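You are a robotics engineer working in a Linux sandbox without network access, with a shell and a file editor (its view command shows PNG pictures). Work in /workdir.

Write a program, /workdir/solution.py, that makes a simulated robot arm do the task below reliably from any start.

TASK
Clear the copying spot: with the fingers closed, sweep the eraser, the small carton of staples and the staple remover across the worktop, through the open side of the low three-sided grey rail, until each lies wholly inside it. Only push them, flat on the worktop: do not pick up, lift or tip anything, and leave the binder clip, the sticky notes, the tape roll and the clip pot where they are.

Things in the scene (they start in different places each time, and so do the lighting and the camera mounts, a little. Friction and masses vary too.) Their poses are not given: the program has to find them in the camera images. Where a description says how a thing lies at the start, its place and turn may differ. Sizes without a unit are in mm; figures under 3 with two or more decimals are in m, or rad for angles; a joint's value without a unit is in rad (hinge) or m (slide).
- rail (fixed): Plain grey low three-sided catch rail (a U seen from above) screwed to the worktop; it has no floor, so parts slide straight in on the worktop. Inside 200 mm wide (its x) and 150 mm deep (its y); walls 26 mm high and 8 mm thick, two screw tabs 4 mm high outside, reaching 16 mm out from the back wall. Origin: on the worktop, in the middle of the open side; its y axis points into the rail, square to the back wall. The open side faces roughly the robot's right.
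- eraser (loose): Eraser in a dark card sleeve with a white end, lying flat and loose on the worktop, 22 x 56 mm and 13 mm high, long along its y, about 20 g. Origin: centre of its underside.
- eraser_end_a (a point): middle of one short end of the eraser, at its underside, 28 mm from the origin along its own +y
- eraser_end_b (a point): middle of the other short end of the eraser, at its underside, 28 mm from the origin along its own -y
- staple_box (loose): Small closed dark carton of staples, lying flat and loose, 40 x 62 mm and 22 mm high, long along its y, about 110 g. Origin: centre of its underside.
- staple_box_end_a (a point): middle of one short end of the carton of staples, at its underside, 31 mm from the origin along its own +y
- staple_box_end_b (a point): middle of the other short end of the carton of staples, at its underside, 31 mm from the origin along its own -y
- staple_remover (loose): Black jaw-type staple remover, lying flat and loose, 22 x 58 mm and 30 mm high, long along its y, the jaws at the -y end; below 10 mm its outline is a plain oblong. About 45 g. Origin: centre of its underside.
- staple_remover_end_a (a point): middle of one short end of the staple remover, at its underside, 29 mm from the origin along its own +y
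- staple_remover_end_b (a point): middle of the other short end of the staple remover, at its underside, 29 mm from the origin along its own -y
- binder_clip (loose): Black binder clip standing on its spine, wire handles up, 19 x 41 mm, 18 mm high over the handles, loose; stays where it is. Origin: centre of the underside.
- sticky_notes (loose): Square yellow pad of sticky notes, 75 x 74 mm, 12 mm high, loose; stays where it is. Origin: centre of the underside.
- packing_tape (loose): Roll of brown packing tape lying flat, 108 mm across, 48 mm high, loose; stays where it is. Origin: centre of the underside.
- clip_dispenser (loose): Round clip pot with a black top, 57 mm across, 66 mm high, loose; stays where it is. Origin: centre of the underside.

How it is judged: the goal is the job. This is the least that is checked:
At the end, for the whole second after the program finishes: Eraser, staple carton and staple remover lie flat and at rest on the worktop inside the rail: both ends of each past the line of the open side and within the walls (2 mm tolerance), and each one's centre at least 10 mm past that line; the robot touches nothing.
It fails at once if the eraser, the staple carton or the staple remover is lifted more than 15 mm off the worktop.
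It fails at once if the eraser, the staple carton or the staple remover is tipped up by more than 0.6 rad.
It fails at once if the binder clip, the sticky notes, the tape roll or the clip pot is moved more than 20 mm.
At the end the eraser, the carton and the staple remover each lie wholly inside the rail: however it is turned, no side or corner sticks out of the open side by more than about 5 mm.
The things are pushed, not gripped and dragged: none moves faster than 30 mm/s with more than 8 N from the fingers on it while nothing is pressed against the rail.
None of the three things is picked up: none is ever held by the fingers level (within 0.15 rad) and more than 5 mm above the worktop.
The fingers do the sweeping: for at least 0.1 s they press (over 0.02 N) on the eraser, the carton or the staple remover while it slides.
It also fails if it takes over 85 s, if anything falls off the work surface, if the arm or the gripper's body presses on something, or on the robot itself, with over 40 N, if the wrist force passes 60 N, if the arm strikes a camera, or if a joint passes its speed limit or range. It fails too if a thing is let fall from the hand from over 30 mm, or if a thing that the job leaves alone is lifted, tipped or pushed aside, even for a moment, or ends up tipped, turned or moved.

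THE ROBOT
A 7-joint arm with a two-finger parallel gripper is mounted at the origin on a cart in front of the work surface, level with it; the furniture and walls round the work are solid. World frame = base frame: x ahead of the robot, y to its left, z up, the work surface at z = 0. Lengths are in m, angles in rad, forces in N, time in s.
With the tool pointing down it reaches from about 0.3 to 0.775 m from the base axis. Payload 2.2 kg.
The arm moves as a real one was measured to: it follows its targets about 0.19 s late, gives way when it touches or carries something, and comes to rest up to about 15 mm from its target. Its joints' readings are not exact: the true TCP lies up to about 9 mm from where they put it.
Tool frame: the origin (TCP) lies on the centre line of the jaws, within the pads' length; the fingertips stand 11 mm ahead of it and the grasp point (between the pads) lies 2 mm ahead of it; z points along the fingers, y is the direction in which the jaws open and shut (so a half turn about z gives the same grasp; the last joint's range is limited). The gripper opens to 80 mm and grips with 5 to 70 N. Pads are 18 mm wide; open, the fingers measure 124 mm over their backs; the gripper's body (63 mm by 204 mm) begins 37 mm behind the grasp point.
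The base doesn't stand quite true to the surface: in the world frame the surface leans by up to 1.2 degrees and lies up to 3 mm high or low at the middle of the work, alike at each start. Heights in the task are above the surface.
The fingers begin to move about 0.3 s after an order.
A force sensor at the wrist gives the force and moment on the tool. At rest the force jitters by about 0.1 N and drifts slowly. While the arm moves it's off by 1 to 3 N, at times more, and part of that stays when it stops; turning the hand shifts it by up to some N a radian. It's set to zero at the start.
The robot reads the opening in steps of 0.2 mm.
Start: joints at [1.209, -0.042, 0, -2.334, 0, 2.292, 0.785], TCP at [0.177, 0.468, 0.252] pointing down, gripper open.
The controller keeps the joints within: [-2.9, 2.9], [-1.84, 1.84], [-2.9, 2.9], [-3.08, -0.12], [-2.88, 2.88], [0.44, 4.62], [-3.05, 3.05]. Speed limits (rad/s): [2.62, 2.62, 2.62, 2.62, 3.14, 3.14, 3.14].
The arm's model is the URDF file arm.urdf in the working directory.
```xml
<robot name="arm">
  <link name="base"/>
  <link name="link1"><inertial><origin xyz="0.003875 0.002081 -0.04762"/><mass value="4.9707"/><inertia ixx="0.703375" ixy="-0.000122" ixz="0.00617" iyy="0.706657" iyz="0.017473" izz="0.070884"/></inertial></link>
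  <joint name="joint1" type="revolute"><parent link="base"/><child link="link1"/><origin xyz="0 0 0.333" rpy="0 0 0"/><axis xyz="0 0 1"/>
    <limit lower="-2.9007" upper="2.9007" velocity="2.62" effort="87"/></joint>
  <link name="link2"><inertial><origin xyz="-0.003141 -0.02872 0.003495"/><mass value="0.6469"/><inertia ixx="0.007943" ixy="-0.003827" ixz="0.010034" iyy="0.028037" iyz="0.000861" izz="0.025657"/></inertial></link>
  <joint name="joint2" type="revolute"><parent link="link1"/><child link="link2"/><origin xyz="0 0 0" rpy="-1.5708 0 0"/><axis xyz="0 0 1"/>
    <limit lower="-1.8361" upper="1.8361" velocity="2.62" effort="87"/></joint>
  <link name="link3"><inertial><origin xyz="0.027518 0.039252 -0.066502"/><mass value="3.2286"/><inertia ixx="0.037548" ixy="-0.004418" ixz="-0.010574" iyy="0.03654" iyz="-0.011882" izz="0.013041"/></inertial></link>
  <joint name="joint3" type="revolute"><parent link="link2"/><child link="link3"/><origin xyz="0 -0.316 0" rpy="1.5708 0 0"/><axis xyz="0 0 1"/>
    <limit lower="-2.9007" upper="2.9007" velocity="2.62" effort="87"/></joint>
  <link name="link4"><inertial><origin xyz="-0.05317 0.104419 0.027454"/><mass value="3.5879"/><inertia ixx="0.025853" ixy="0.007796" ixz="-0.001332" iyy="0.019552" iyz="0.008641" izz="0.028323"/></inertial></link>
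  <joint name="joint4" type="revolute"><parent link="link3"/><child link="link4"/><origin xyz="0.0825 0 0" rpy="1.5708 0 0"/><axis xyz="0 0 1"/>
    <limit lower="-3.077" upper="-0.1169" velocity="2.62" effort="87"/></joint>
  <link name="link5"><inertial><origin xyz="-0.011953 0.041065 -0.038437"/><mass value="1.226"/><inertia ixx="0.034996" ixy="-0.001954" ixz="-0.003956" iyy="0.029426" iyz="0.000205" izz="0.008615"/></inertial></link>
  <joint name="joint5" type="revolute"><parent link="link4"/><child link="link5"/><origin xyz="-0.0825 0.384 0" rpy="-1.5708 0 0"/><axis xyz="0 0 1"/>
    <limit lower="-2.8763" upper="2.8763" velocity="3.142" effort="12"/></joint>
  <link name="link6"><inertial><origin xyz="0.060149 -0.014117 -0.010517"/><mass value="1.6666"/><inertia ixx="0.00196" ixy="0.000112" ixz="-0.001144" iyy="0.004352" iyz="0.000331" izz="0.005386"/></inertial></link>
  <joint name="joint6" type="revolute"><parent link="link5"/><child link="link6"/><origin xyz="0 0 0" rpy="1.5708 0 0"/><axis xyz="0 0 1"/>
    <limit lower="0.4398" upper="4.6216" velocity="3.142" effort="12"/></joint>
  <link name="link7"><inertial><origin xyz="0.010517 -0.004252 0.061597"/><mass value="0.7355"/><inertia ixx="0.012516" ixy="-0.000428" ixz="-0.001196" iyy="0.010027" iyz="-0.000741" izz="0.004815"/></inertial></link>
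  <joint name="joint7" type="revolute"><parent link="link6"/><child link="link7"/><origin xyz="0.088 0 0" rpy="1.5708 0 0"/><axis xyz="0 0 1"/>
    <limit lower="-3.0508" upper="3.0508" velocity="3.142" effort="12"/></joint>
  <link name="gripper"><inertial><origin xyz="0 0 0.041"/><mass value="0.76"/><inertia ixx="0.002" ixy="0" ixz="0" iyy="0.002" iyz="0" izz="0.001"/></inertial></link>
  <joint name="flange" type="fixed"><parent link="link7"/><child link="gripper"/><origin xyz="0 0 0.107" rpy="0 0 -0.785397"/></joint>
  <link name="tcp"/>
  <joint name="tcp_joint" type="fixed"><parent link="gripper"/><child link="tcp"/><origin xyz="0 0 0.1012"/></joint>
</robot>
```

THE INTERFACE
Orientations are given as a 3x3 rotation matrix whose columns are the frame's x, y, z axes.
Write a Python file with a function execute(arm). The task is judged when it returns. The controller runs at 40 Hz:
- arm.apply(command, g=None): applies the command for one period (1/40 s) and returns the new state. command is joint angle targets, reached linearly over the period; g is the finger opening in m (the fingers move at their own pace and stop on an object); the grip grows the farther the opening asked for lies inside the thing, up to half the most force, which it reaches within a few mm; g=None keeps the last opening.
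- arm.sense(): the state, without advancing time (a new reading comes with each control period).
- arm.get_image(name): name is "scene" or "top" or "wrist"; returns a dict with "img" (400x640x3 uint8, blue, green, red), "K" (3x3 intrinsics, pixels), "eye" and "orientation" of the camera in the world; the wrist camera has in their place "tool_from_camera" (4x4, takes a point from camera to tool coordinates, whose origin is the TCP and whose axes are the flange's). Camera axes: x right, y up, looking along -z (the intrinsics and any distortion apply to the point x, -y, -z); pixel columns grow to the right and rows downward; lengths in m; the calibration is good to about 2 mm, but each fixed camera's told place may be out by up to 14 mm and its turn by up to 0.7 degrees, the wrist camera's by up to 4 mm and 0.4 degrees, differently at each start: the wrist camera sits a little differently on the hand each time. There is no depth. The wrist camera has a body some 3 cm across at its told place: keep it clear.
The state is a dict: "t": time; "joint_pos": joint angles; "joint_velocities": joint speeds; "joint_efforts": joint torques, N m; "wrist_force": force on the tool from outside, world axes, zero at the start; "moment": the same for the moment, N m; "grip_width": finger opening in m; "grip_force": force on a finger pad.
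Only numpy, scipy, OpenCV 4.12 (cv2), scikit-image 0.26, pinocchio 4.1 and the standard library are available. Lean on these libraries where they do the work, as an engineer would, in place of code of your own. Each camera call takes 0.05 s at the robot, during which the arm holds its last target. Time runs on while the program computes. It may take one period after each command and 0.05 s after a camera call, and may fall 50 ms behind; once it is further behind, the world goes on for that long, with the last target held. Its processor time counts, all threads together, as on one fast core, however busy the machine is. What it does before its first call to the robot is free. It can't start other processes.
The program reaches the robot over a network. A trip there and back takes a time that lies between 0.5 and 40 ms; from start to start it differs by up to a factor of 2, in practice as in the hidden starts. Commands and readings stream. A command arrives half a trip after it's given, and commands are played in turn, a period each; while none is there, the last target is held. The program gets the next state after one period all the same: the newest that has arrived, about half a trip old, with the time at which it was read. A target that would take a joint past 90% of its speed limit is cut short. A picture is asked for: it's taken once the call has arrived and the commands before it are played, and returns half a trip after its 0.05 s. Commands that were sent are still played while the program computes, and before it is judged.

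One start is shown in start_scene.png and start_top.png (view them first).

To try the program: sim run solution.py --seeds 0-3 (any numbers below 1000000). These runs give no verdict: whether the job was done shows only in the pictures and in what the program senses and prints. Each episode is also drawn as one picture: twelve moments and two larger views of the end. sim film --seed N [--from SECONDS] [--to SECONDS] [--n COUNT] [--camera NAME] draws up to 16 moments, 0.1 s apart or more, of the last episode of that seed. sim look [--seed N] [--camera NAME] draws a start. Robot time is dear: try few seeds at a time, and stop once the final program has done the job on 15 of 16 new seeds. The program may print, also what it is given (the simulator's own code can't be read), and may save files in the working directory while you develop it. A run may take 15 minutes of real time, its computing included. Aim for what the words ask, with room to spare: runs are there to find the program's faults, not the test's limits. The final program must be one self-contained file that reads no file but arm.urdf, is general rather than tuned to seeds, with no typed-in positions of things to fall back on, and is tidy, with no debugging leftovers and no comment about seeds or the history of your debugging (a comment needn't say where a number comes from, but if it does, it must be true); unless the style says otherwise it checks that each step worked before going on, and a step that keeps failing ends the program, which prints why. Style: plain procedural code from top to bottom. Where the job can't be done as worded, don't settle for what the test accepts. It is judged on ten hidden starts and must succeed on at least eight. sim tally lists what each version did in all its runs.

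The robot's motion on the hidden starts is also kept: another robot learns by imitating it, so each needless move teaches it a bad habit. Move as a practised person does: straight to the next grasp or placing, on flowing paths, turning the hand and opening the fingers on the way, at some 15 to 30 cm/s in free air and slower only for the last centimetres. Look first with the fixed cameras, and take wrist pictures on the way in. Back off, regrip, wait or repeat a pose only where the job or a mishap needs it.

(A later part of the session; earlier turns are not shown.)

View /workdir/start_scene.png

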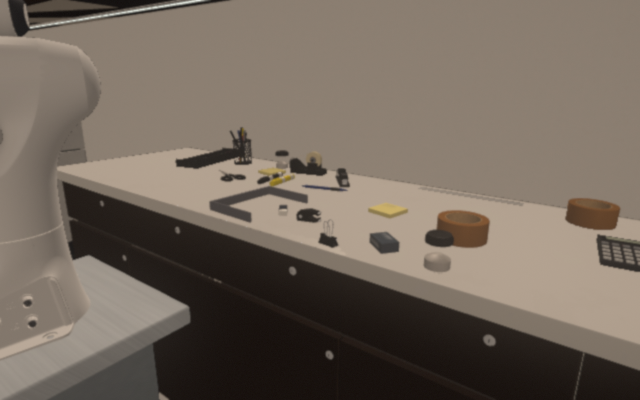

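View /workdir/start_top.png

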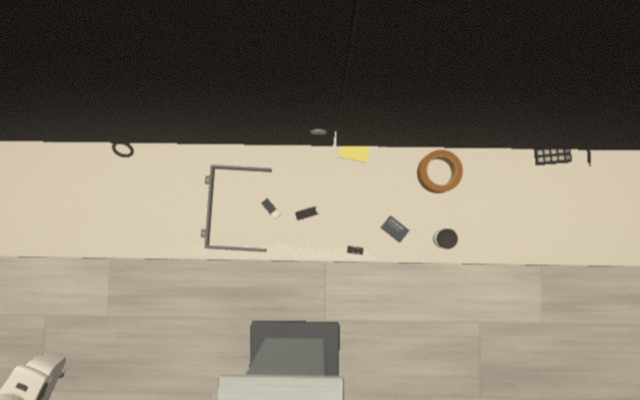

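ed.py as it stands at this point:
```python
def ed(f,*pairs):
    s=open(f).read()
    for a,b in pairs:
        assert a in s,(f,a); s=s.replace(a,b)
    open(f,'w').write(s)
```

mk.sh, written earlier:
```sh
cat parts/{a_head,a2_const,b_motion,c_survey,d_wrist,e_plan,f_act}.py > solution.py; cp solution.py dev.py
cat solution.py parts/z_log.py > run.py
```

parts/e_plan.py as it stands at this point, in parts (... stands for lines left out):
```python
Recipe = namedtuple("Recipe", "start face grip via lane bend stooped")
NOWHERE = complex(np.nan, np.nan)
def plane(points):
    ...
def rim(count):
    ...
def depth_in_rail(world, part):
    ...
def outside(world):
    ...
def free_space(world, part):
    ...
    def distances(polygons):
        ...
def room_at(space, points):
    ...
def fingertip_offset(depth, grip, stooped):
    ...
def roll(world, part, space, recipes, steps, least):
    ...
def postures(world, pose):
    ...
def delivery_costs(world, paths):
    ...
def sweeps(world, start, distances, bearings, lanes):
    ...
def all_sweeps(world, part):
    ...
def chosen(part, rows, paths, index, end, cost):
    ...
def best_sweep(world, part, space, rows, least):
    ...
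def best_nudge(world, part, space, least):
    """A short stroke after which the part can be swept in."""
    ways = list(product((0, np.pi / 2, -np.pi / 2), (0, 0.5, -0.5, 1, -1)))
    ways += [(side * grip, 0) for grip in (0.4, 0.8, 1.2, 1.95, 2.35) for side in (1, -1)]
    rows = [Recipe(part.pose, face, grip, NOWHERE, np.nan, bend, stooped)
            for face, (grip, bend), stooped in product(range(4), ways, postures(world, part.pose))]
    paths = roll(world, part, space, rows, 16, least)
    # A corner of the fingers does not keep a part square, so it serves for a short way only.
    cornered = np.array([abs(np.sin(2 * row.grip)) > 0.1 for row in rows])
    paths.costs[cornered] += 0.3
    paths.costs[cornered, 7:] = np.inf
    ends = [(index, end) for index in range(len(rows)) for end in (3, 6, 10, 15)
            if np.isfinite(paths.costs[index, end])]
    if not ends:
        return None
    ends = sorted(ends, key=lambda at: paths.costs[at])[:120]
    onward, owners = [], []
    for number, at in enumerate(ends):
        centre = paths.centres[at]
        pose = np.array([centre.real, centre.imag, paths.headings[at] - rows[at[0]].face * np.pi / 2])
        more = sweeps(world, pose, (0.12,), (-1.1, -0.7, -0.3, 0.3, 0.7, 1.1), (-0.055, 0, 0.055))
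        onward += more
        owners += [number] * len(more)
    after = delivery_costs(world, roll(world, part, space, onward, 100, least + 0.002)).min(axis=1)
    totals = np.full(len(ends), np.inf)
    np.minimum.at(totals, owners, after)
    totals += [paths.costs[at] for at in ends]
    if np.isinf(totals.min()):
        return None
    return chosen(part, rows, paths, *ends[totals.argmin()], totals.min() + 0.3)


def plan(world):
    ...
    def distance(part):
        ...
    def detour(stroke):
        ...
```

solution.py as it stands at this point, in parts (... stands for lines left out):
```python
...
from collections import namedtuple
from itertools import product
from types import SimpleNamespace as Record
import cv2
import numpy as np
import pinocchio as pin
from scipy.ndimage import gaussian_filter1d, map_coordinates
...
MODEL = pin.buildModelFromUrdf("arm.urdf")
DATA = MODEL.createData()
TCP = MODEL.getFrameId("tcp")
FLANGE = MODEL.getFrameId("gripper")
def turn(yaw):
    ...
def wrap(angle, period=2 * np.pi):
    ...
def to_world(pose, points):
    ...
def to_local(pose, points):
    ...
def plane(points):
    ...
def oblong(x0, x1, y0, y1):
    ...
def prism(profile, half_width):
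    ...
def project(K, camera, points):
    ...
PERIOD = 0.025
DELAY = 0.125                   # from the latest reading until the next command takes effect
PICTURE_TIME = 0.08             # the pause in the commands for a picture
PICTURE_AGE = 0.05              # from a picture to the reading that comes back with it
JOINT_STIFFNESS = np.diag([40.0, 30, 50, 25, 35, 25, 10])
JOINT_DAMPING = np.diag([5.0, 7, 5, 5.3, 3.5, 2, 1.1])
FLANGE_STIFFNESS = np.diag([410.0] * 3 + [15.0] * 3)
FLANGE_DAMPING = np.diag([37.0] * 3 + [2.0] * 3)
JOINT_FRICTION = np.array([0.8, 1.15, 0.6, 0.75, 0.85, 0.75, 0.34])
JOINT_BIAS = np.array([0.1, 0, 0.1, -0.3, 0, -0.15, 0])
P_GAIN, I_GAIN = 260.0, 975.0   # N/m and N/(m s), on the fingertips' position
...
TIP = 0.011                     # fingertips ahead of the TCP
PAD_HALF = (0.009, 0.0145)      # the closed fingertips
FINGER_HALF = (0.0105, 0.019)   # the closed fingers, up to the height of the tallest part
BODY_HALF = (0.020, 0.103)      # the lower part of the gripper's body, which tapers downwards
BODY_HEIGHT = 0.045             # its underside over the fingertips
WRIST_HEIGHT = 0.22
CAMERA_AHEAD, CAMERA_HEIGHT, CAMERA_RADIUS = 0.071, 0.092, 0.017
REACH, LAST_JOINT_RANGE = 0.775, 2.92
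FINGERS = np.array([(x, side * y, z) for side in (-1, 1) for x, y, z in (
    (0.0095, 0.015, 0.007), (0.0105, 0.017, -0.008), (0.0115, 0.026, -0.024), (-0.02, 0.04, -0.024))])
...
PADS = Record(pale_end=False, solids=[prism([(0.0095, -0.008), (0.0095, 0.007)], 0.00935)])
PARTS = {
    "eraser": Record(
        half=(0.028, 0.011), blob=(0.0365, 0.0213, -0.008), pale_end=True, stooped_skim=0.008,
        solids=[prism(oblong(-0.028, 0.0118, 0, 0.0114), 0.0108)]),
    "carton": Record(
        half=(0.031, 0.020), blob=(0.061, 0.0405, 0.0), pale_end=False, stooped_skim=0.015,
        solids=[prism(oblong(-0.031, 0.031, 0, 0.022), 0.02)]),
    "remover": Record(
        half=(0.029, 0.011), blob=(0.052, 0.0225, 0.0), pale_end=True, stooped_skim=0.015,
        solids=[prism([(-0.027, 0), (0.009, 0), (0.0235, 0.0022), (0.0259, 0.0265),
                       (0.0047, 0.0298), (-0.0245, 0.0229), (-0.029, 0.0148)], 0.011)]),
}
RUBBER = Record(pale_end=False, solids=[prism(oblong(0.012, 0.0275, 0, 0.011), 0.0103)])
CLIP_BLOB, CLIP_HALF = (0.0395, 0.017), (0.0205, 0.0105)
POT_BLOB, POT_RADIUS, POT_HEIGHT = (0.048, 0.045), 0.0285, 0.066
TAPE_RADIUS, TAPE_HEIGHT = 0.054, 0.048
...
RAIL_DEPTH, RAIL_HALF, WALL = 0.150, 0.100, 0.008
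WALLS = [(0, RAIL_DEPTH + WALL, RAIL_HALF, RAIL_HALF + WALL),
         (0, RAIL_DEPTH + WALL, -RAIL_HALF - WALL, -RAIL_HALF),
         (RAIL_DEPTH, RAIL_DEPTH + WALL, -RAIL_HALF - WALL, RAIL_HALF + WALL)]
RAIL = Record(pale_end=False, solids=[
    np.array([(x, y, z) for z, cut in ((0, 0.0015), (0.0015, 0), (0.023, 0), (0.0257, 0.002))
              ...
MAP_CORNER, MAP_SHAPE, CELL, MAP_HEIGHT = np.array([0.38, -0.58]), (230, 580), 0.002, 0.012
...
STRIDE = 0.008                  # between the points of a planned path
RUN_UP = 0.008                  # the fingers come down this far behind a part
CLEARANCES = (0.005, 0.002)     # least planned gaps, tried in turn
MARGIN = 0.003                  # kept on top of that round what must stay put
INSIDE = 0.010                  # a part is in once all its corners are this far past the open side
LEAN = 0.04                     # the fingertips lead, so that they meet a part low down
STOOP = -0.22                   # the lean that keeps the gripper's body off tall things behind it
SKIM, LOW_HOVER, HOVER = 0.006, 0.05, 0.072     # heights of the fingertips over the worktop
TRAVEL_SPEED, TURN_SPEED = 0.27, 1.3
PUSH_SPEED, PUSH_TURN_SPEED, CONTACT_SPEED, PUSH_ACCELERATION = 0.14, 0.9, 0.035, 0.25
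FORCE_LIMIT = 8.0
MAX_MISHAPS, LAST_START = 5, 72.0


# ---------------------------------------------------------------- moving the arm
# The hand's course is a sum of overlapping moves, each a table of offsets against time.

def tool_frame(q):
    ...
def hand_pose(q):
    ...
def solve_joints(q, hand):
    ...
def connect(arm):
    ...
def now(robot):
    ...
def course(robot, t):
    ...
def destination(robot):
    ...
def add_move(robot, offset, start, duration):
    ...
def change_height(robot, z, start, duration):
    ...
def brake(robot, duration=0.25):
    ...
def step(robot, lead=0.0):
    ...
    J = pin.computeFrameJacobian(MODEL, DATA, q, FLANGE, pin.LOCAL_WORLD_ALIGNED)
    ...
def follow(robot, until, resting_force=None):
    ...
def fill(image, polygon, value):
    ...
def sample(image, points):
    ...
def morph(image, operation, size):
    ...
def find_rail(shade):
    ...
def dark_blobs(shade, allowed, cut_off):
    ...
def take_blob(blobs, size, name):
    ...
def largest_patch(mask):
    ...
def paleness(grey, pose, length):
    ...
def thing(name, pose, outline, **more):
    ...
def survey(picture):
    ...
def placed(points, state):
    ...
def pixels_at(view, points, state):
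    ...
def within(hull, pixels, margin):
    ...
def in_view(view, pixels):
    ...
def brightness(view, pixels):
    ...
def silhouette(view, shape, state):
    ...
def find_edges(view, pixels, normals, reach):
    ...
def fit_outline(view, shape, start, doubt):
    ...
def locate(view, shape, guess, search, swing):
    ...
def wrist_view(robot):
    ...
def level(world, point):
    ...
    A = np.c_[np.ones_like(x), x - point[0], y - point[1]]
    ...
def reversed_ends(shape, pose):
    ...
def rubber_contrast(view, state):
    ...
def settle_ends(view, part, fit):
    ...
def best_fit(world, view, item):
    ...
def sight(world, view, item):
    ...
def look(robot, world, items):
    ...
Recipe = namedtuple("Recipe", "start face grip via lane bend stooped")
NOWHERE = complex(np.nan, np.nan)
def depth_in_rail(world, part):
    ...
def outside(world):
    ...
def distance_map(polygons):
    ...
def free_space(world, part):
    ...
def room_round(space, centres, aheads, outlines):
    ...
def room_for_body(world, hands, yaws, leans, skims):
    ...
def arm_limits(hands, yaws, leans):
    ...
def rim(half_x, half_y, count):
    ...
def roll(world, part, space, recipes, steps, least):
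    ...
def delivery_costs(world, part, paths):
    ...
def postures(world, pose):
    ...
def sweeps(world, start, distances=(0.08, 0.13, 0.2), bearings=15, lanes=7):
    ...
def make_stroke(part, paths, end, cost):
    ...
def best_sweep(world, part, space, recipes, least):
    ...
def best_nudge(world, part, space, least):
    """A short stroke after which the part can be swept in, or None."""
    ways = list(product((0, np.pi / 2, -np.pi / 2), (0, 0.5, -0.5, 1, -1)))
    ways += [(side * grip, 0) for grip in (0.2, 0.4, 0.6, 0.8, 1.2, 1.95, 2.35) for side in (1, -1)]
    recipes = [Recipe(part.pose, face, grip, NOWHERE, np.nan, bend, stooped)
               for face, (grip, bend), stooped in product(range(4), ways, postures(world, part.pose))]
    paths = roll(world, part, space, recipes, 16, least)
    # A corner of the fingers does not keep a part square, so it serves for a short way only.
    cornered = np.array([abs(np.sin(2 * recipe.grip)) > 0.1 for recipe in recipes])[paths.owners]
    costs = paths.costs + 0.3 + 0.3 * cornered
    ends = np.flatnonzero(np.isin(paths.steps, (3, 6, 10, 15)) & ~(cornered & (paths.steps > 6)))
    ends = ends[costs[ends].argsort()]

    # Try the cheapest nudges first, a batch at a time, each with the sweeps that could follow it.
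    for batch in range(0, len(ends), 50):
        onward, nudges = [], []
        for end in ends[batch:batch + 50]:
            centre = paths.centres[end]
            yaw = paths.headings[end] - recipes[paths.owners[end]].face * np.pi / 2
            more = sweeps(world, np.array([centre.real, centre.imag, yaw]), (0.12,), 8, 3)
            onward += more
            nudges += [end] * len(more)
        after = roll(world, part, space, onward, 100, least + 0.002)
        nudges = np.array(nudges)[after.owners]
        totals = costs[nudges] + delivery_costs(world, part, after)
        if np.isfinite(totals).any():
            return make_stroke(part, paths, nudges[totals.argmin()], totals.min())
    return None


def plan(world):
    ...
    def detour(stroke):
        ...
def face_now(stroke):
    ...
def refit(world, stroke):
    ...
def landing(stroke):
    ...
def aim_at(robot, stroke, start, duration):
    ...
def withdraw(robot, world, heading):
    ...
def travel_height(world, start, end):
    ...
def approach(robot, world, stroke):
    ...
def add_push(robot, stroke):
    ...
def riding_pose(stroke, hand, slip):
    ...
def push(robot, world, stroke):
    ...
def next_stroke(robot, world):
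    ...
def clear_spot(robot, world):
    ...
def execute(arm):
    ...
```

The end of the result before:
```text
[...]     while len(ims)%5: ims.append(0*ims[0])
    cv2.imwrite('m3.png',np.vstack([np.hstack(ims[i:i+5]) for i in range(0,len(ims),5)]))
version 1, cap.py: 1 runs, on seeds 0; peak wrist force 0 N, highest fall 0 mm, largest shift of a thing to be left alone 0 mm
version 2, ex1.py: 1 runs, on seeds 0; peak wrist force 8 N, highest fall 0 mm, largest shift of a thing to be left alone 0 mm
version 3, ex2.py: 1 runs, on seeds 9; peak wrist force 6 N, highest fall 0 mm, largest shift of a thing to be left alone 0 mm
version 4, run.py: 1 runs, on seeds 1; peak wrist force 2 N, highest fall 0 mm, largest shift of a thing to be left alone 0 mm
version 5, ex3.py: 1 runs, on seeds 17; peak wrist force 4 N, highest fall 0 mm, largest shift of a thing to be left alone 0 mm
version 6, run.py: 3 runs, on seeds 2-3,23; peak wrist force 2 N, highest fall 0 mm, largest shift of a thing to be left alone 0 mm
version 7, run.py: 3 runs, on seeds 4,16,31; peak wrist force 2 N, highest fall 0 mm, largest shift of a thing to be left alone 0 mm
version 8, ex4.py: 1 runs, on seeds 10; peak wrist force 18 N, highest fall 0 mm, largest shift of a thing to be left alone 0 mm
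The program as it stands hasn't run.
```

```bash
cd /workdir && python3 - <<'E'
from ed import ed
ed('solution.py',("FORCE_LIMIT = 8.0","FORCE_LIMIT = 6.0"),("(0.2, 0.4, 0.6, 0.8, 1.2, 1.95, 2.35)","(0.4, 0.8, 1.2, 1.95, 2.35)"))
E
awk 'length>110' solution.py; bash mk.sh; rm -f data/run*.pkl; sim run solution.py --seeds 1000-1003
```

```text
seed 1000: ran (25.67 s, 0.78 s of it while the program computed)
  peaks (forces smoothed over 0.04 s; joint_speed as a share of its limit): {'wrist_N': 2.06, 'joint_speed': 0.62}
  printed:
    The eraser, the carton and the staple remover lie inside the rail.
seed 1001: ran (20.35 s, 1.13 s of it while the program computed)
  peaks (forces smoothed over 0.04 s; joint_speed as a share of its limit): {'wrist_N': 2.11, 'joint_speed': 0.34}
  printed:
    The eraser, the carton and the staple remover lie inside the rail.
seed 1002: ran (19.21 s, 0.91 s of it while the program computed)
  peaks (forces smoothed over 0.04 s; joint_speed as a share of its limit): {'wrist_N': 1.92, 'joint_speed': 0.3}
  printed:
    The eraser, the carton and the staple remover lie inside the rail.
seed 1003: ran (23.03 s, 1.18 s of it while the program computed)
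  peaks (forces smoothed over 0.04 s; joint_speed as a share of its limit): {'wrist_N': 1.98, 'joint_speed': 0.36}
  printed:
    The eraser, the carton and the staple remover lie inside the rail.
seed 1000 drawn, picture: /workdir/pics/film_16_1000.png
seed 1001 drawn, picture: /workdir/pics/film_16_1001.png
seed 1002 drawn, picture: /workdir/pics/film_16_1002.png
seed 1003 drawn, picture: /workdir/pics/film_16_1003.png
4 run
```

View /workdir/pics/film_16_1000.png

View /workdir/pics/film_16_1001.png

View /workdir/pics/film_16_1002.png

View /workdir/pics/film_16_1003.png

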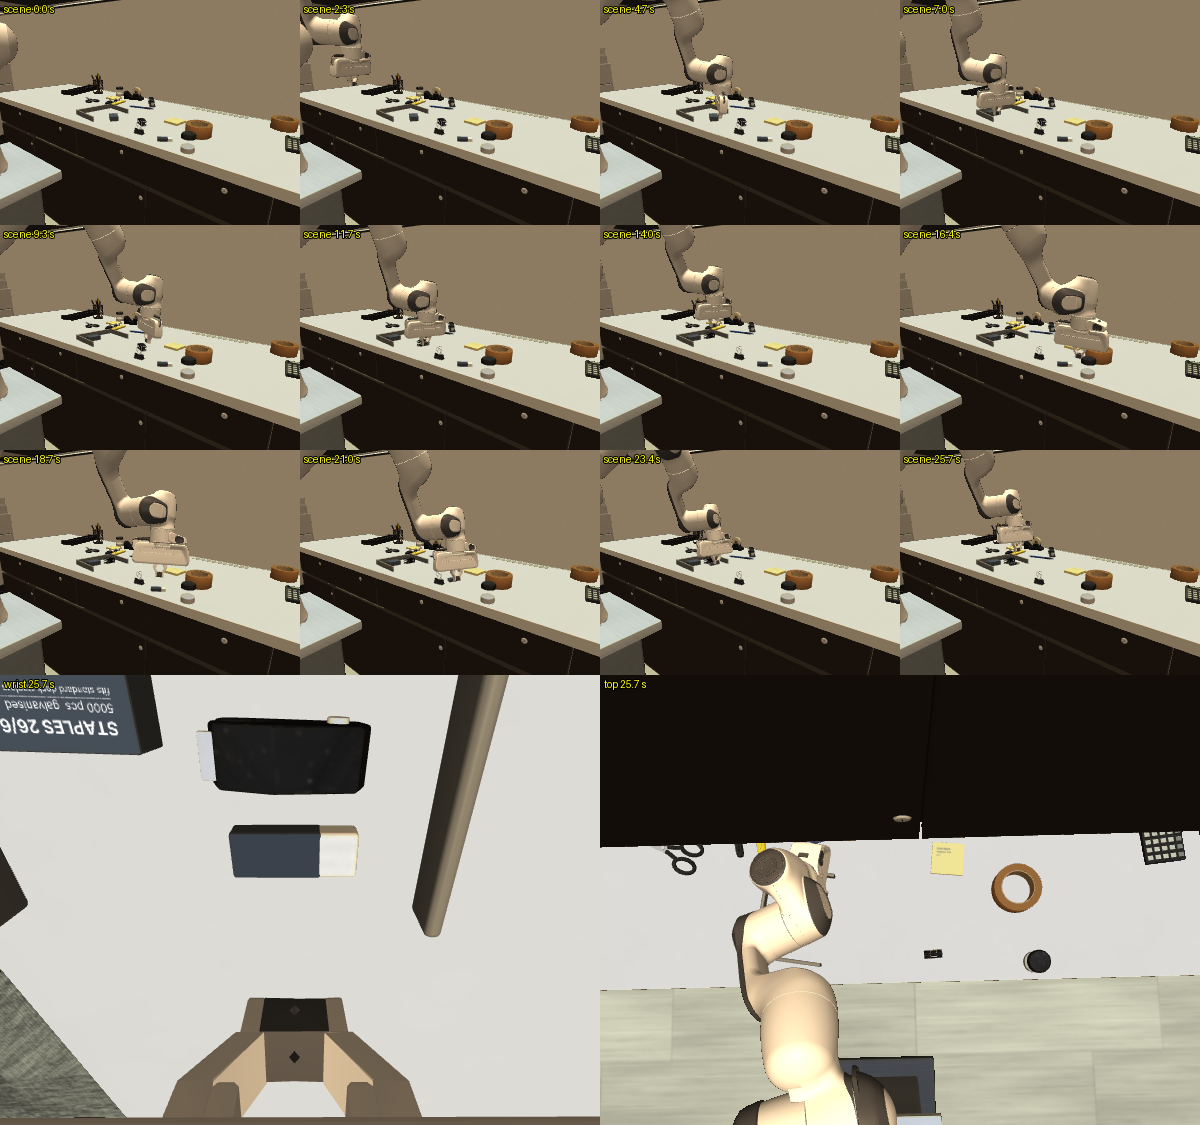

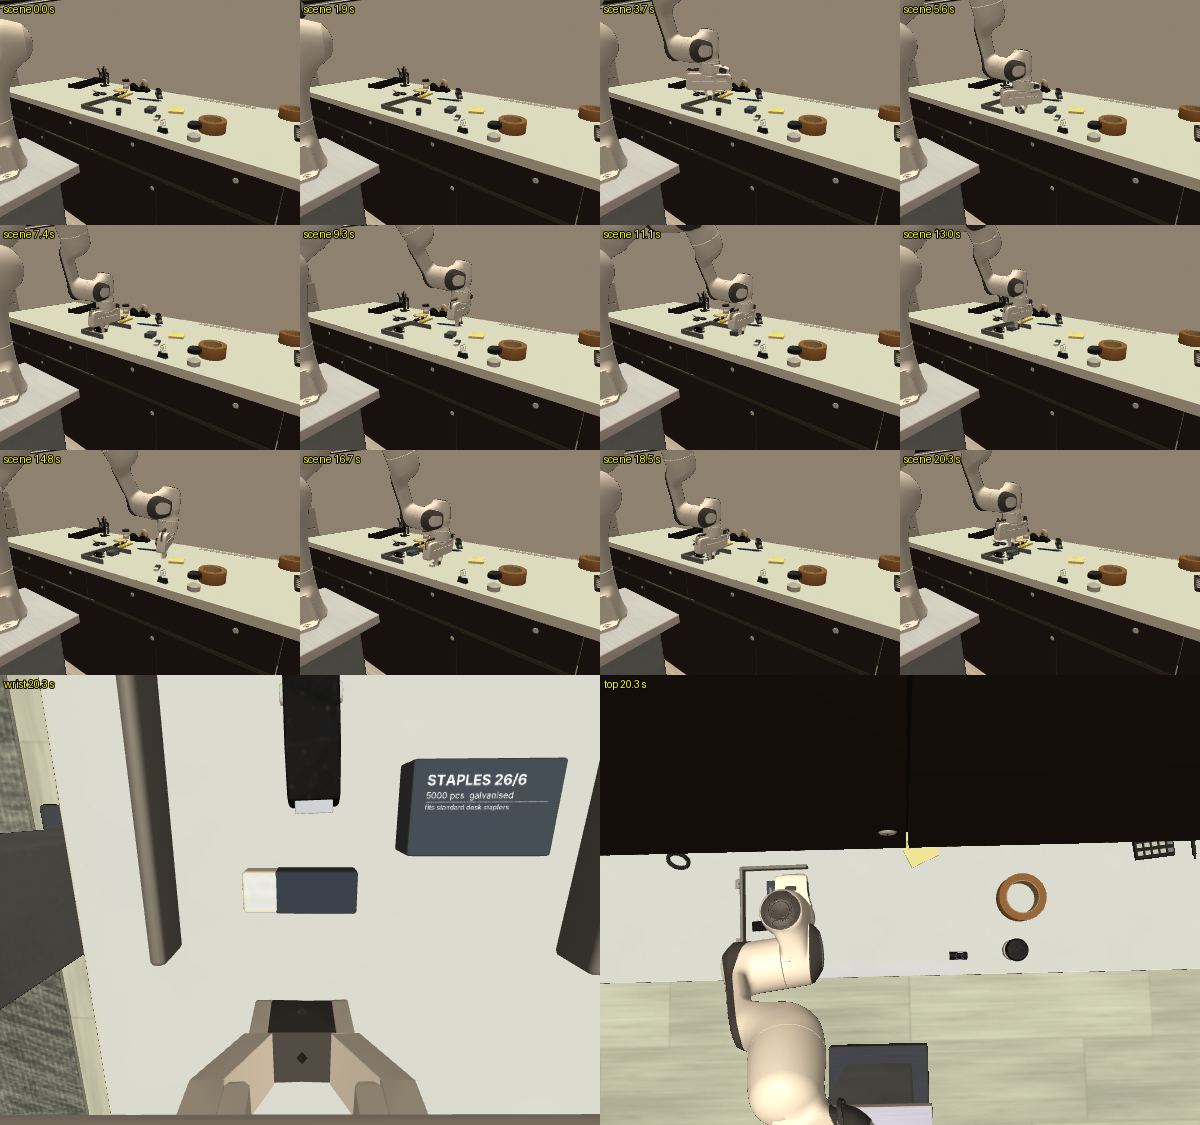

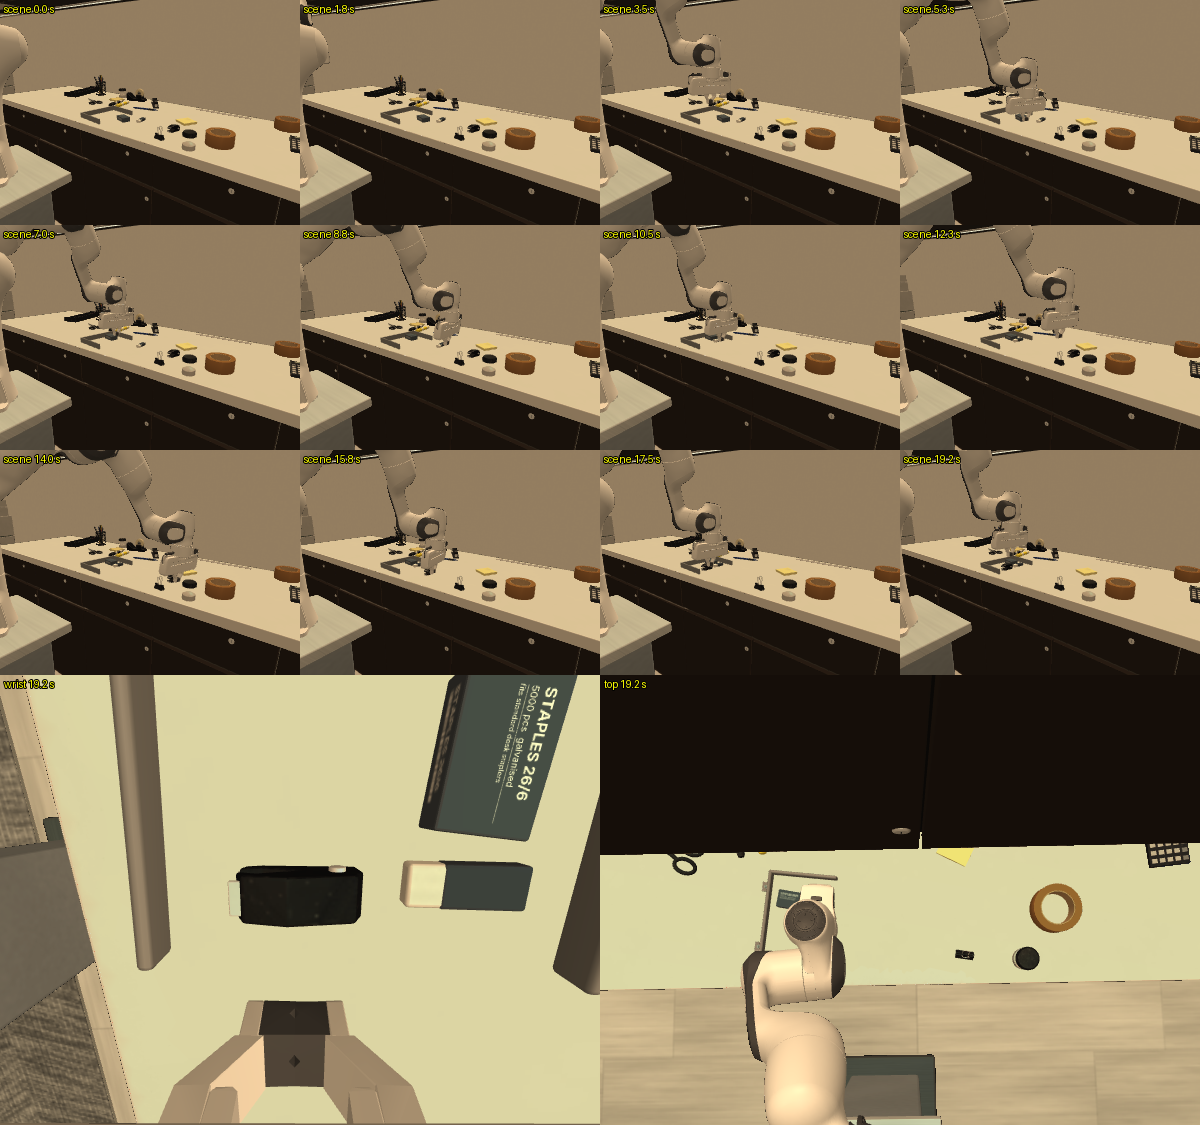

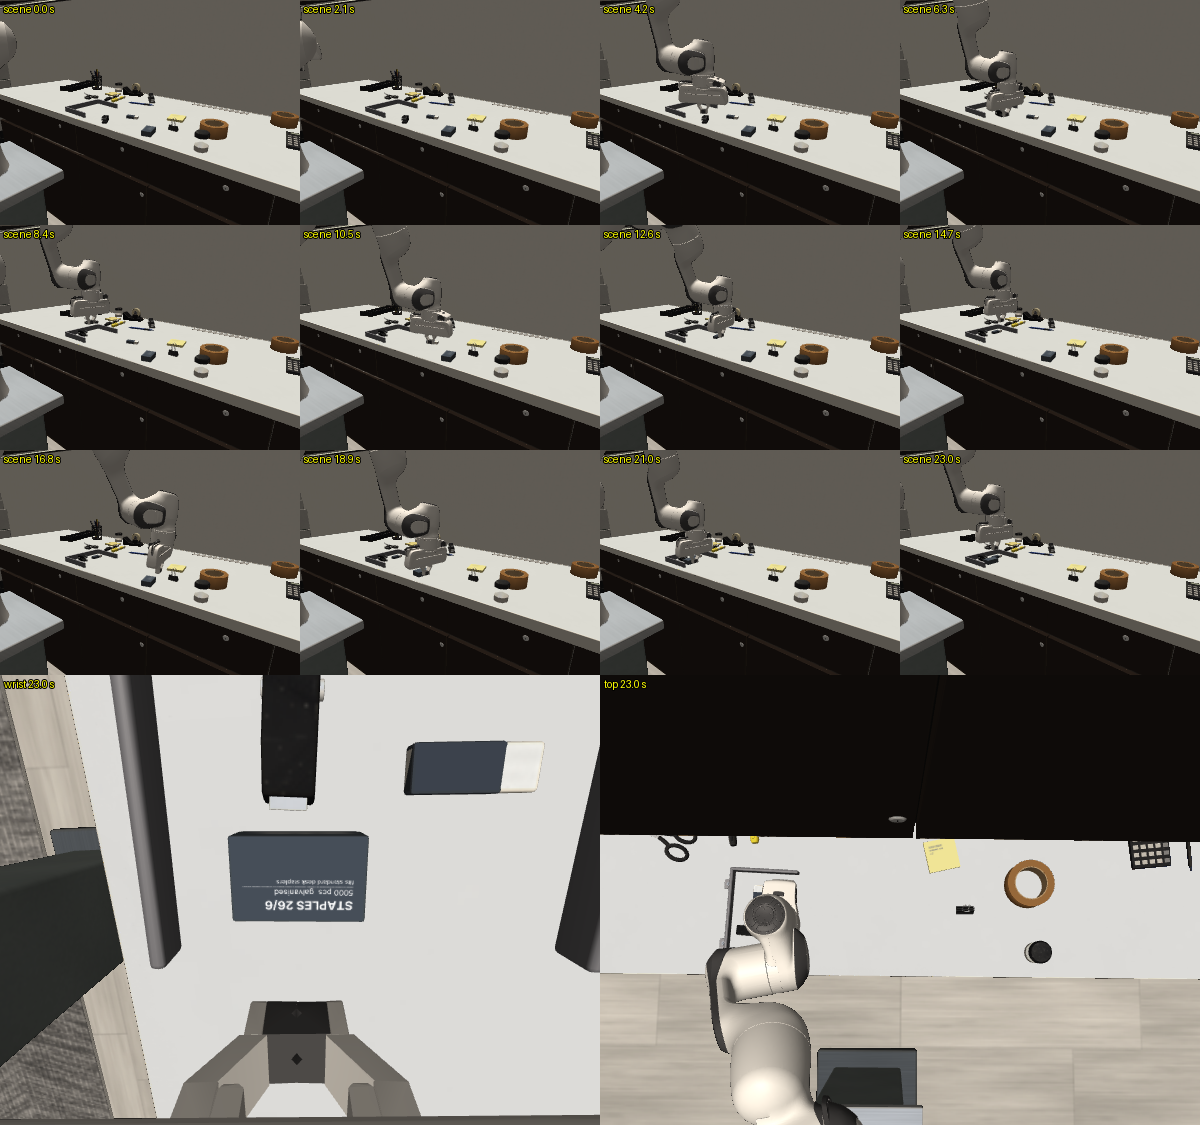

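```bash
cd /workdir && sim run solution.py --seeds 1004-1009; sim tally | tail -2
cat > sheet.py <<'E'
import sys,glob,cv2,numpy as np
ims=[]
for s in sys.argv[1:]:
    f=sorted(glob.glob(f'pics/film_*_{s}.png'))[-1]; im=cv2.imread(f)[675:]
    ims.append(cv2.putText(cv2.resize(im,None,fx=.66,fy=.66,interpolation=cv2.INTER_AREA),s,(410,60),0,1,(0,255,255),2))
cv2.imwrite('m.png',np.vstack([np.hstack(ims[i:i+2]) for i in range(0,len(ims),2)]))
E
python3 sheet.py 1004 1005 1006 1007 1008 1009
```

View /workdir/m.png

```text
seed 1004: ran (21.57 s, 0.29 s of it while the program computed)
  peaks (forces smoothed over 0.04 s; joint_speed as a share of its limit): {'wrist_N': 1.94, 'joint_speed': 0.39}
  printed:
    The eraser, the carton and the staple remover lie inside the rail.
seed 1005: ran (23.48 s, 0.28 s of it while the program computed)
  peaks (forces smoothed over 0.04 s; joint_speed as a share of its limit): {'wrist_N': 2.07, 'joint_speed': 0.4}
  printed:
    The eraser, the carton and the staple remover lie inside the rail.
seed 1006: ran (23.26 s, 1.68 s of it while the program computed)
  peaks (forces smoothed over 0.04 s; joint_speed as a share of its limit): {'wrist_N': 2.03, 'joint_speed': 0.38}
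  printed:
    The eraser, the carton and the staple remover lie inside the rail.
seed 1007: ran (24.4 s, 0.28 s of it while the program computed)
  peaks (forces smoothed over 0.04 s; joint_speed as a share of its limit): {'wrist_N': 1.96, 'joint_speed': 0.39}
  printed:
    The eraser, the carton and the staple remover lie inside the rail.
seed 1008: ran (23.14 s, 0.13 s of it while the program computed)
  peaks (forces smoothed over 0.04 s; joint_speed as a share of its limit): {'wrist_N': 2.01, 'joint_speed': 0.39}
  printed:
    The eraser, the carton and the staple remover lie inside the rail.
seed 1009: ran (23.02 s, 0.18 s of it while the program computed)
  peaks (forces smoothed over 0.04 s; joint_speed as a share of its limit): {'wrist_N': 1.95, 'joint_speed': 0.37}
  printed:
    The eraser, the carton and the staple remover lie inside the rail.
seed 1004 drawn, picture: /workdir/pics/film_22_1004.png
seed 1005 drawn, picture: /workdir/pics/film_22_1005.png
seed 1006 drawn, picture: /workdir/pics/film_22_1006.png
seed 1007 drawn, picture: /workdir/pics/film_22_1007.png
seed 1008 drawn, picture: /workdir/pics/film_22_1008.png
seed 1009 drawn, picture: /workdir/pics/film_22_1009.png
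6 run
version 8, ex4.py: 1 runs, on seeds 10; peak wrist force 18 N, highest fall 0 mm, largest shift of a thing to be left alone 0 mm
version 9, solution.py as it stands: 10 runs, on seeds 1000-1009; peak wrist force 2 N, highest fall 0 mm, largest shift of a thing to be left alone 0 mm
```

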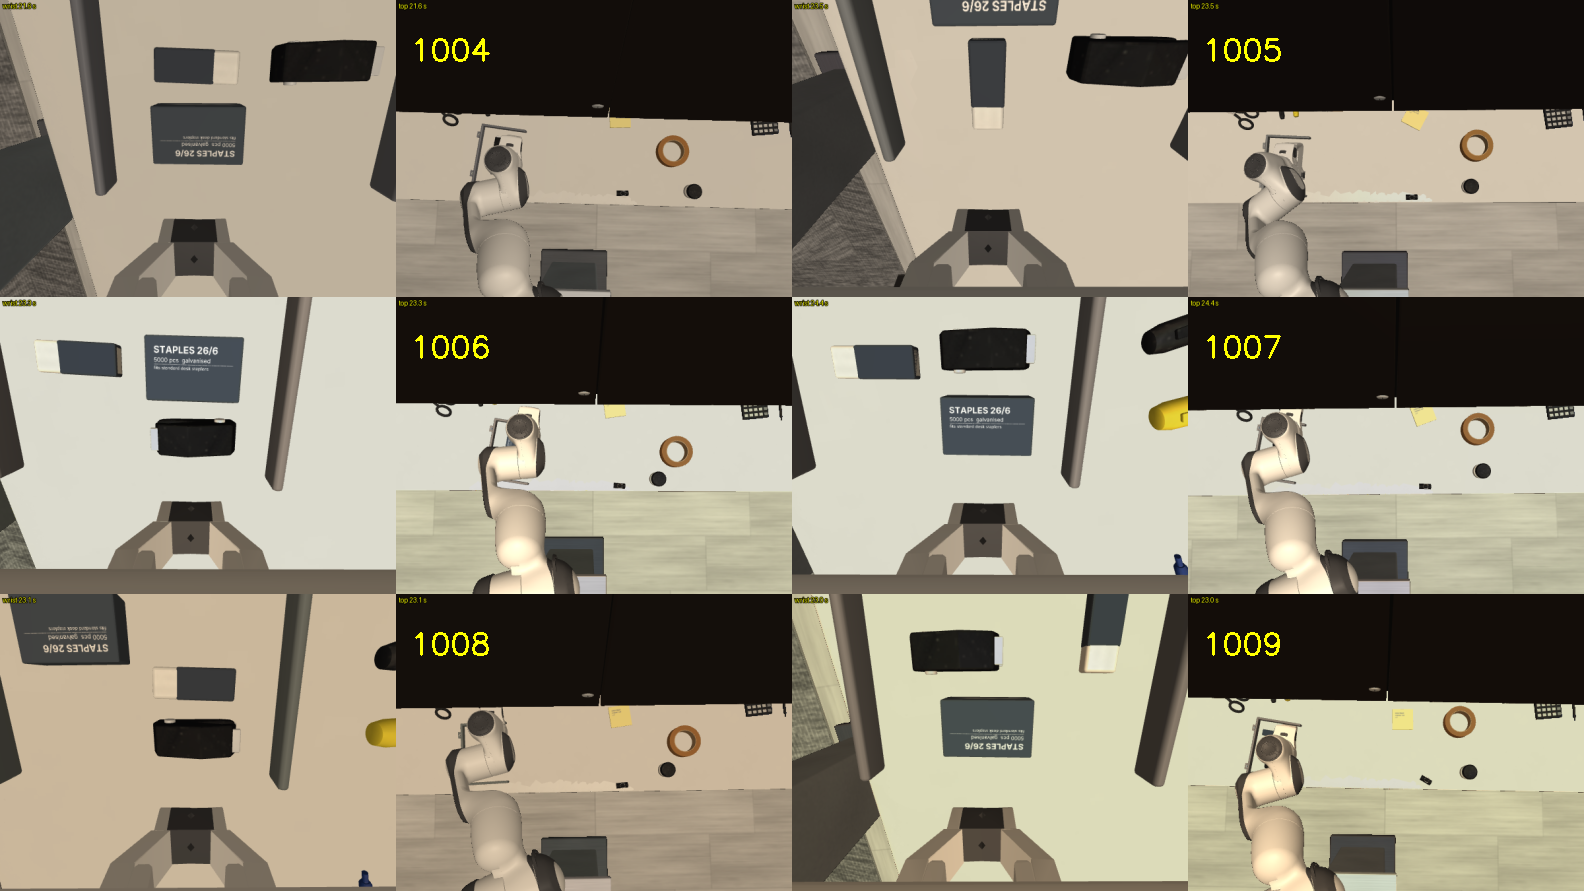

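```bash
cd /workdir && sim run solution.py --seeds 1010-1015; sim tally | tail -1; python3 sheet.py 1010 1011 1012 1013 1014 1015
```

View /workdir/m.png

```text
seed 1010: ran (21.92 s, 0.43 s of it while the program computed)
  peaks (forces smoothed over 0.04 s; joint_speed as a share of its limit): {'wrist_N': 2.03, 'joint_speed': 0.35}
  printed:
    The eraser, the carton and the staple remover lie inside the rail.
seed 1011: ran (30.19 s, 0.86 s of it while the program computed)
  peaks (forces smoothed over 0.04 s; joint_speed as a share of its limit): {'wrist_N': 2.05, 'joint_speed': 0.44}
  printed:
    The eraser, the carton and the staple remover lie inside the rail.
seed 1012: ran (21.25 s, 0.15 s of it while the program computed)
  peaks (forces smoothed over 0.04 s; joint_speed as a share of its limit): {'wrist_N': 2.03, 'joint_speed': 0.4}
  printed:
    The eraser, the carton and the staple remover lie inside the rail.
seed 1013: ran (23.11 s, 0.54 s of it while the program computed)
  peaks (forces smoothed over 0.04 s; joint_speed as a share of its limit): {'wrist_N': 2.03, 'joint_speed': 0.43}
  printed:
    The eraser, the carton and the staple remover lie inside the rail.
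seed 1014: ran (27.72 s, 0.24 s of it while the program computed)
  peaks (forces smoothed over 0.04 s; joint_speed as a share of its limit): {'wrist_N': 1.96, 'joint_speed': 0.45}
  printed:
    The eraser, the carton and the staple remover lie inside the rail.
seed 1015: ran (21.85 s, 0.1 s of it while the program computed)
  peaks (forces smoothed over 0.04 s; joint_speed as a share of its limit): {'wrist_N': 1.93, 'joint_speed': 0.36}
  printed:
    The eraser, the carton and the staple remover lie inside the rail.
seed 1010 drawn, picture: /workdir/pics/film_28_1010.png
seed 1011 drawn, picture: /workdir/pics/film_28_1011.png
seed 1012 drawn, picture: /workdir/pics/film_28_1012.png
seed 1013 drawn, picture: /workdir/pics/film_28_1013.png
seed 1014 drawn, picture: /workdir/pics/film_28_1014.png
seed 1015 drawn, picture: /workdir/pics/film_28_1015.png
6 run
version 9, solution.py as it stands: 16 runs, on seeds 1000-1015; peak wrist force 2 N, highest fall 0 mm, largest shift of a thing to be left alone 0 mm
```

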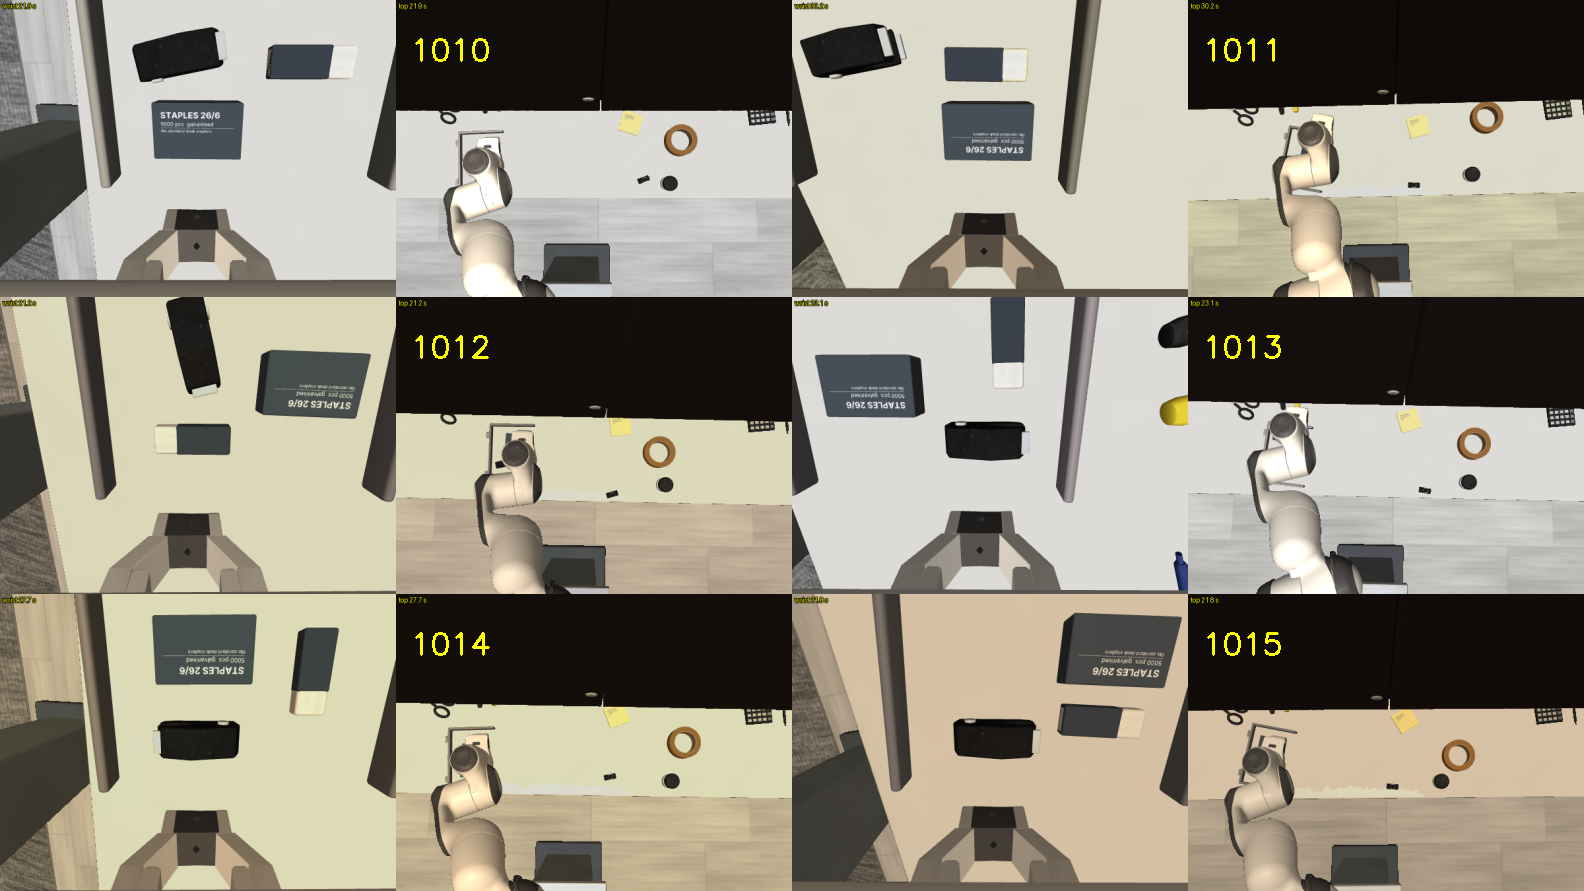

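View /workdir/pics/film_28_1011.png

```bash
cd /workdir && grep -n -i -E "seed|debug|pickle|open\(|imwrite|todo" solution.py; python3 - <<'E'
import ast,re
s=open('solution.py').read(); t=ast.parse(s)
names=[n.name for n in t.body if isinstance(n,ast.FunctionDef)]+[x.id for n in t.body if isinstance(n,ast.Assign) for tg in n.targets for x in ast.walk(tg) if isinstance(x,ast.Name)]
print('unused',[n for n in names if len(re.findall(r'\b'+n+r'\b',s))<2])
E
OMP_NUM_THREADS=1 python3 t4.py 2>&1 | tail -8
```

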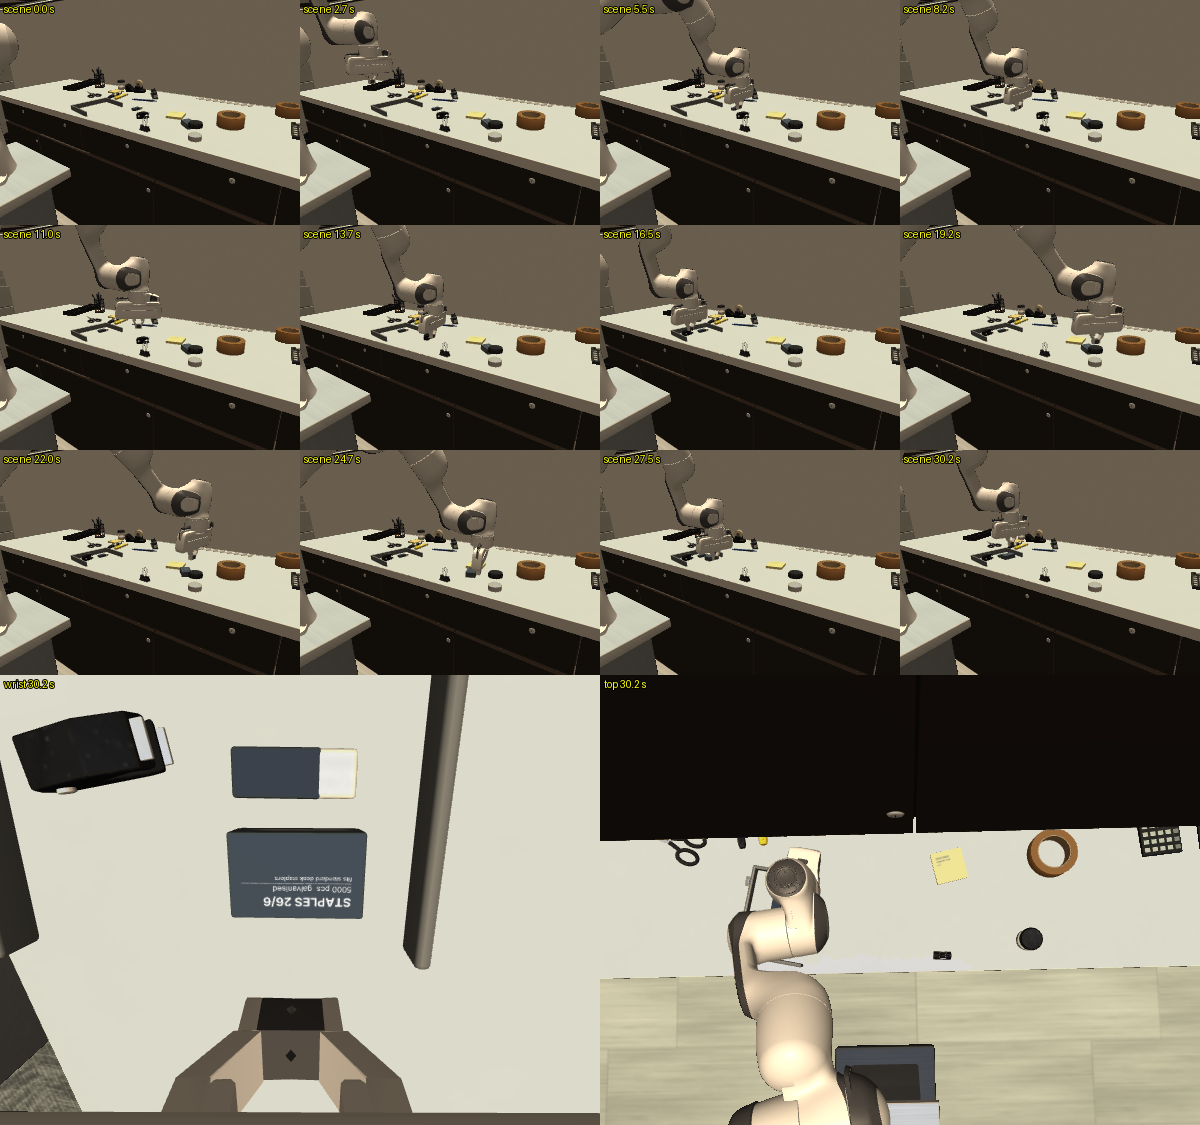

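```text
unused ['execute']
165 ['r:0.43', 'e:0.95', 'cN1.6:0.98', 'c:0.54'] 0.63
167 ['e:0.22', 'r:0.35', 'cN1.6:1.08', 'cS:0.68'] 0.19
169 ['r:0.30', 'e:0.33', 'cN0.0:0.86', 'c:0.45'] 0.36
175 ['r:0.30', 'e:0.46', 'cSN-0.4:1.50', 'c:0.60'] 0.12
177 ['e:0.23', 'r:0.45', 'FAIL remover'] 0.1
208 ['r:0.43', 'e:0.48', 'cN-1.6:0.86', 'c:0.29'] 0.12
214 ['r:0.24', 'e:0.41', 'cN1.6:0.81', 'c:0.38'] 0.28
[0.09619827 0.17559307 0.62736545]
```

```bash
cd /workdir && OMP_NUM_THREADS=1 python3 t4.py 2>&1 | grep FAIL; sim tally | tail -1
```

```text
77 ['c:0.34', 'r:0.34', 'FAIL remover'] 0.11
158 ['r:0.18', 'e:0.33', 'FAIL eraser'] 0.06
177 ['e:0.23', 'r:0.45', 'FAIL remover'] 0.09
version 9, solution.py as it stands: 16 runs, on seeds 1000-1015; peak wrist force 2 N, highest fall 0 mm, largest shift of a thing to be left alone 0 mm
```

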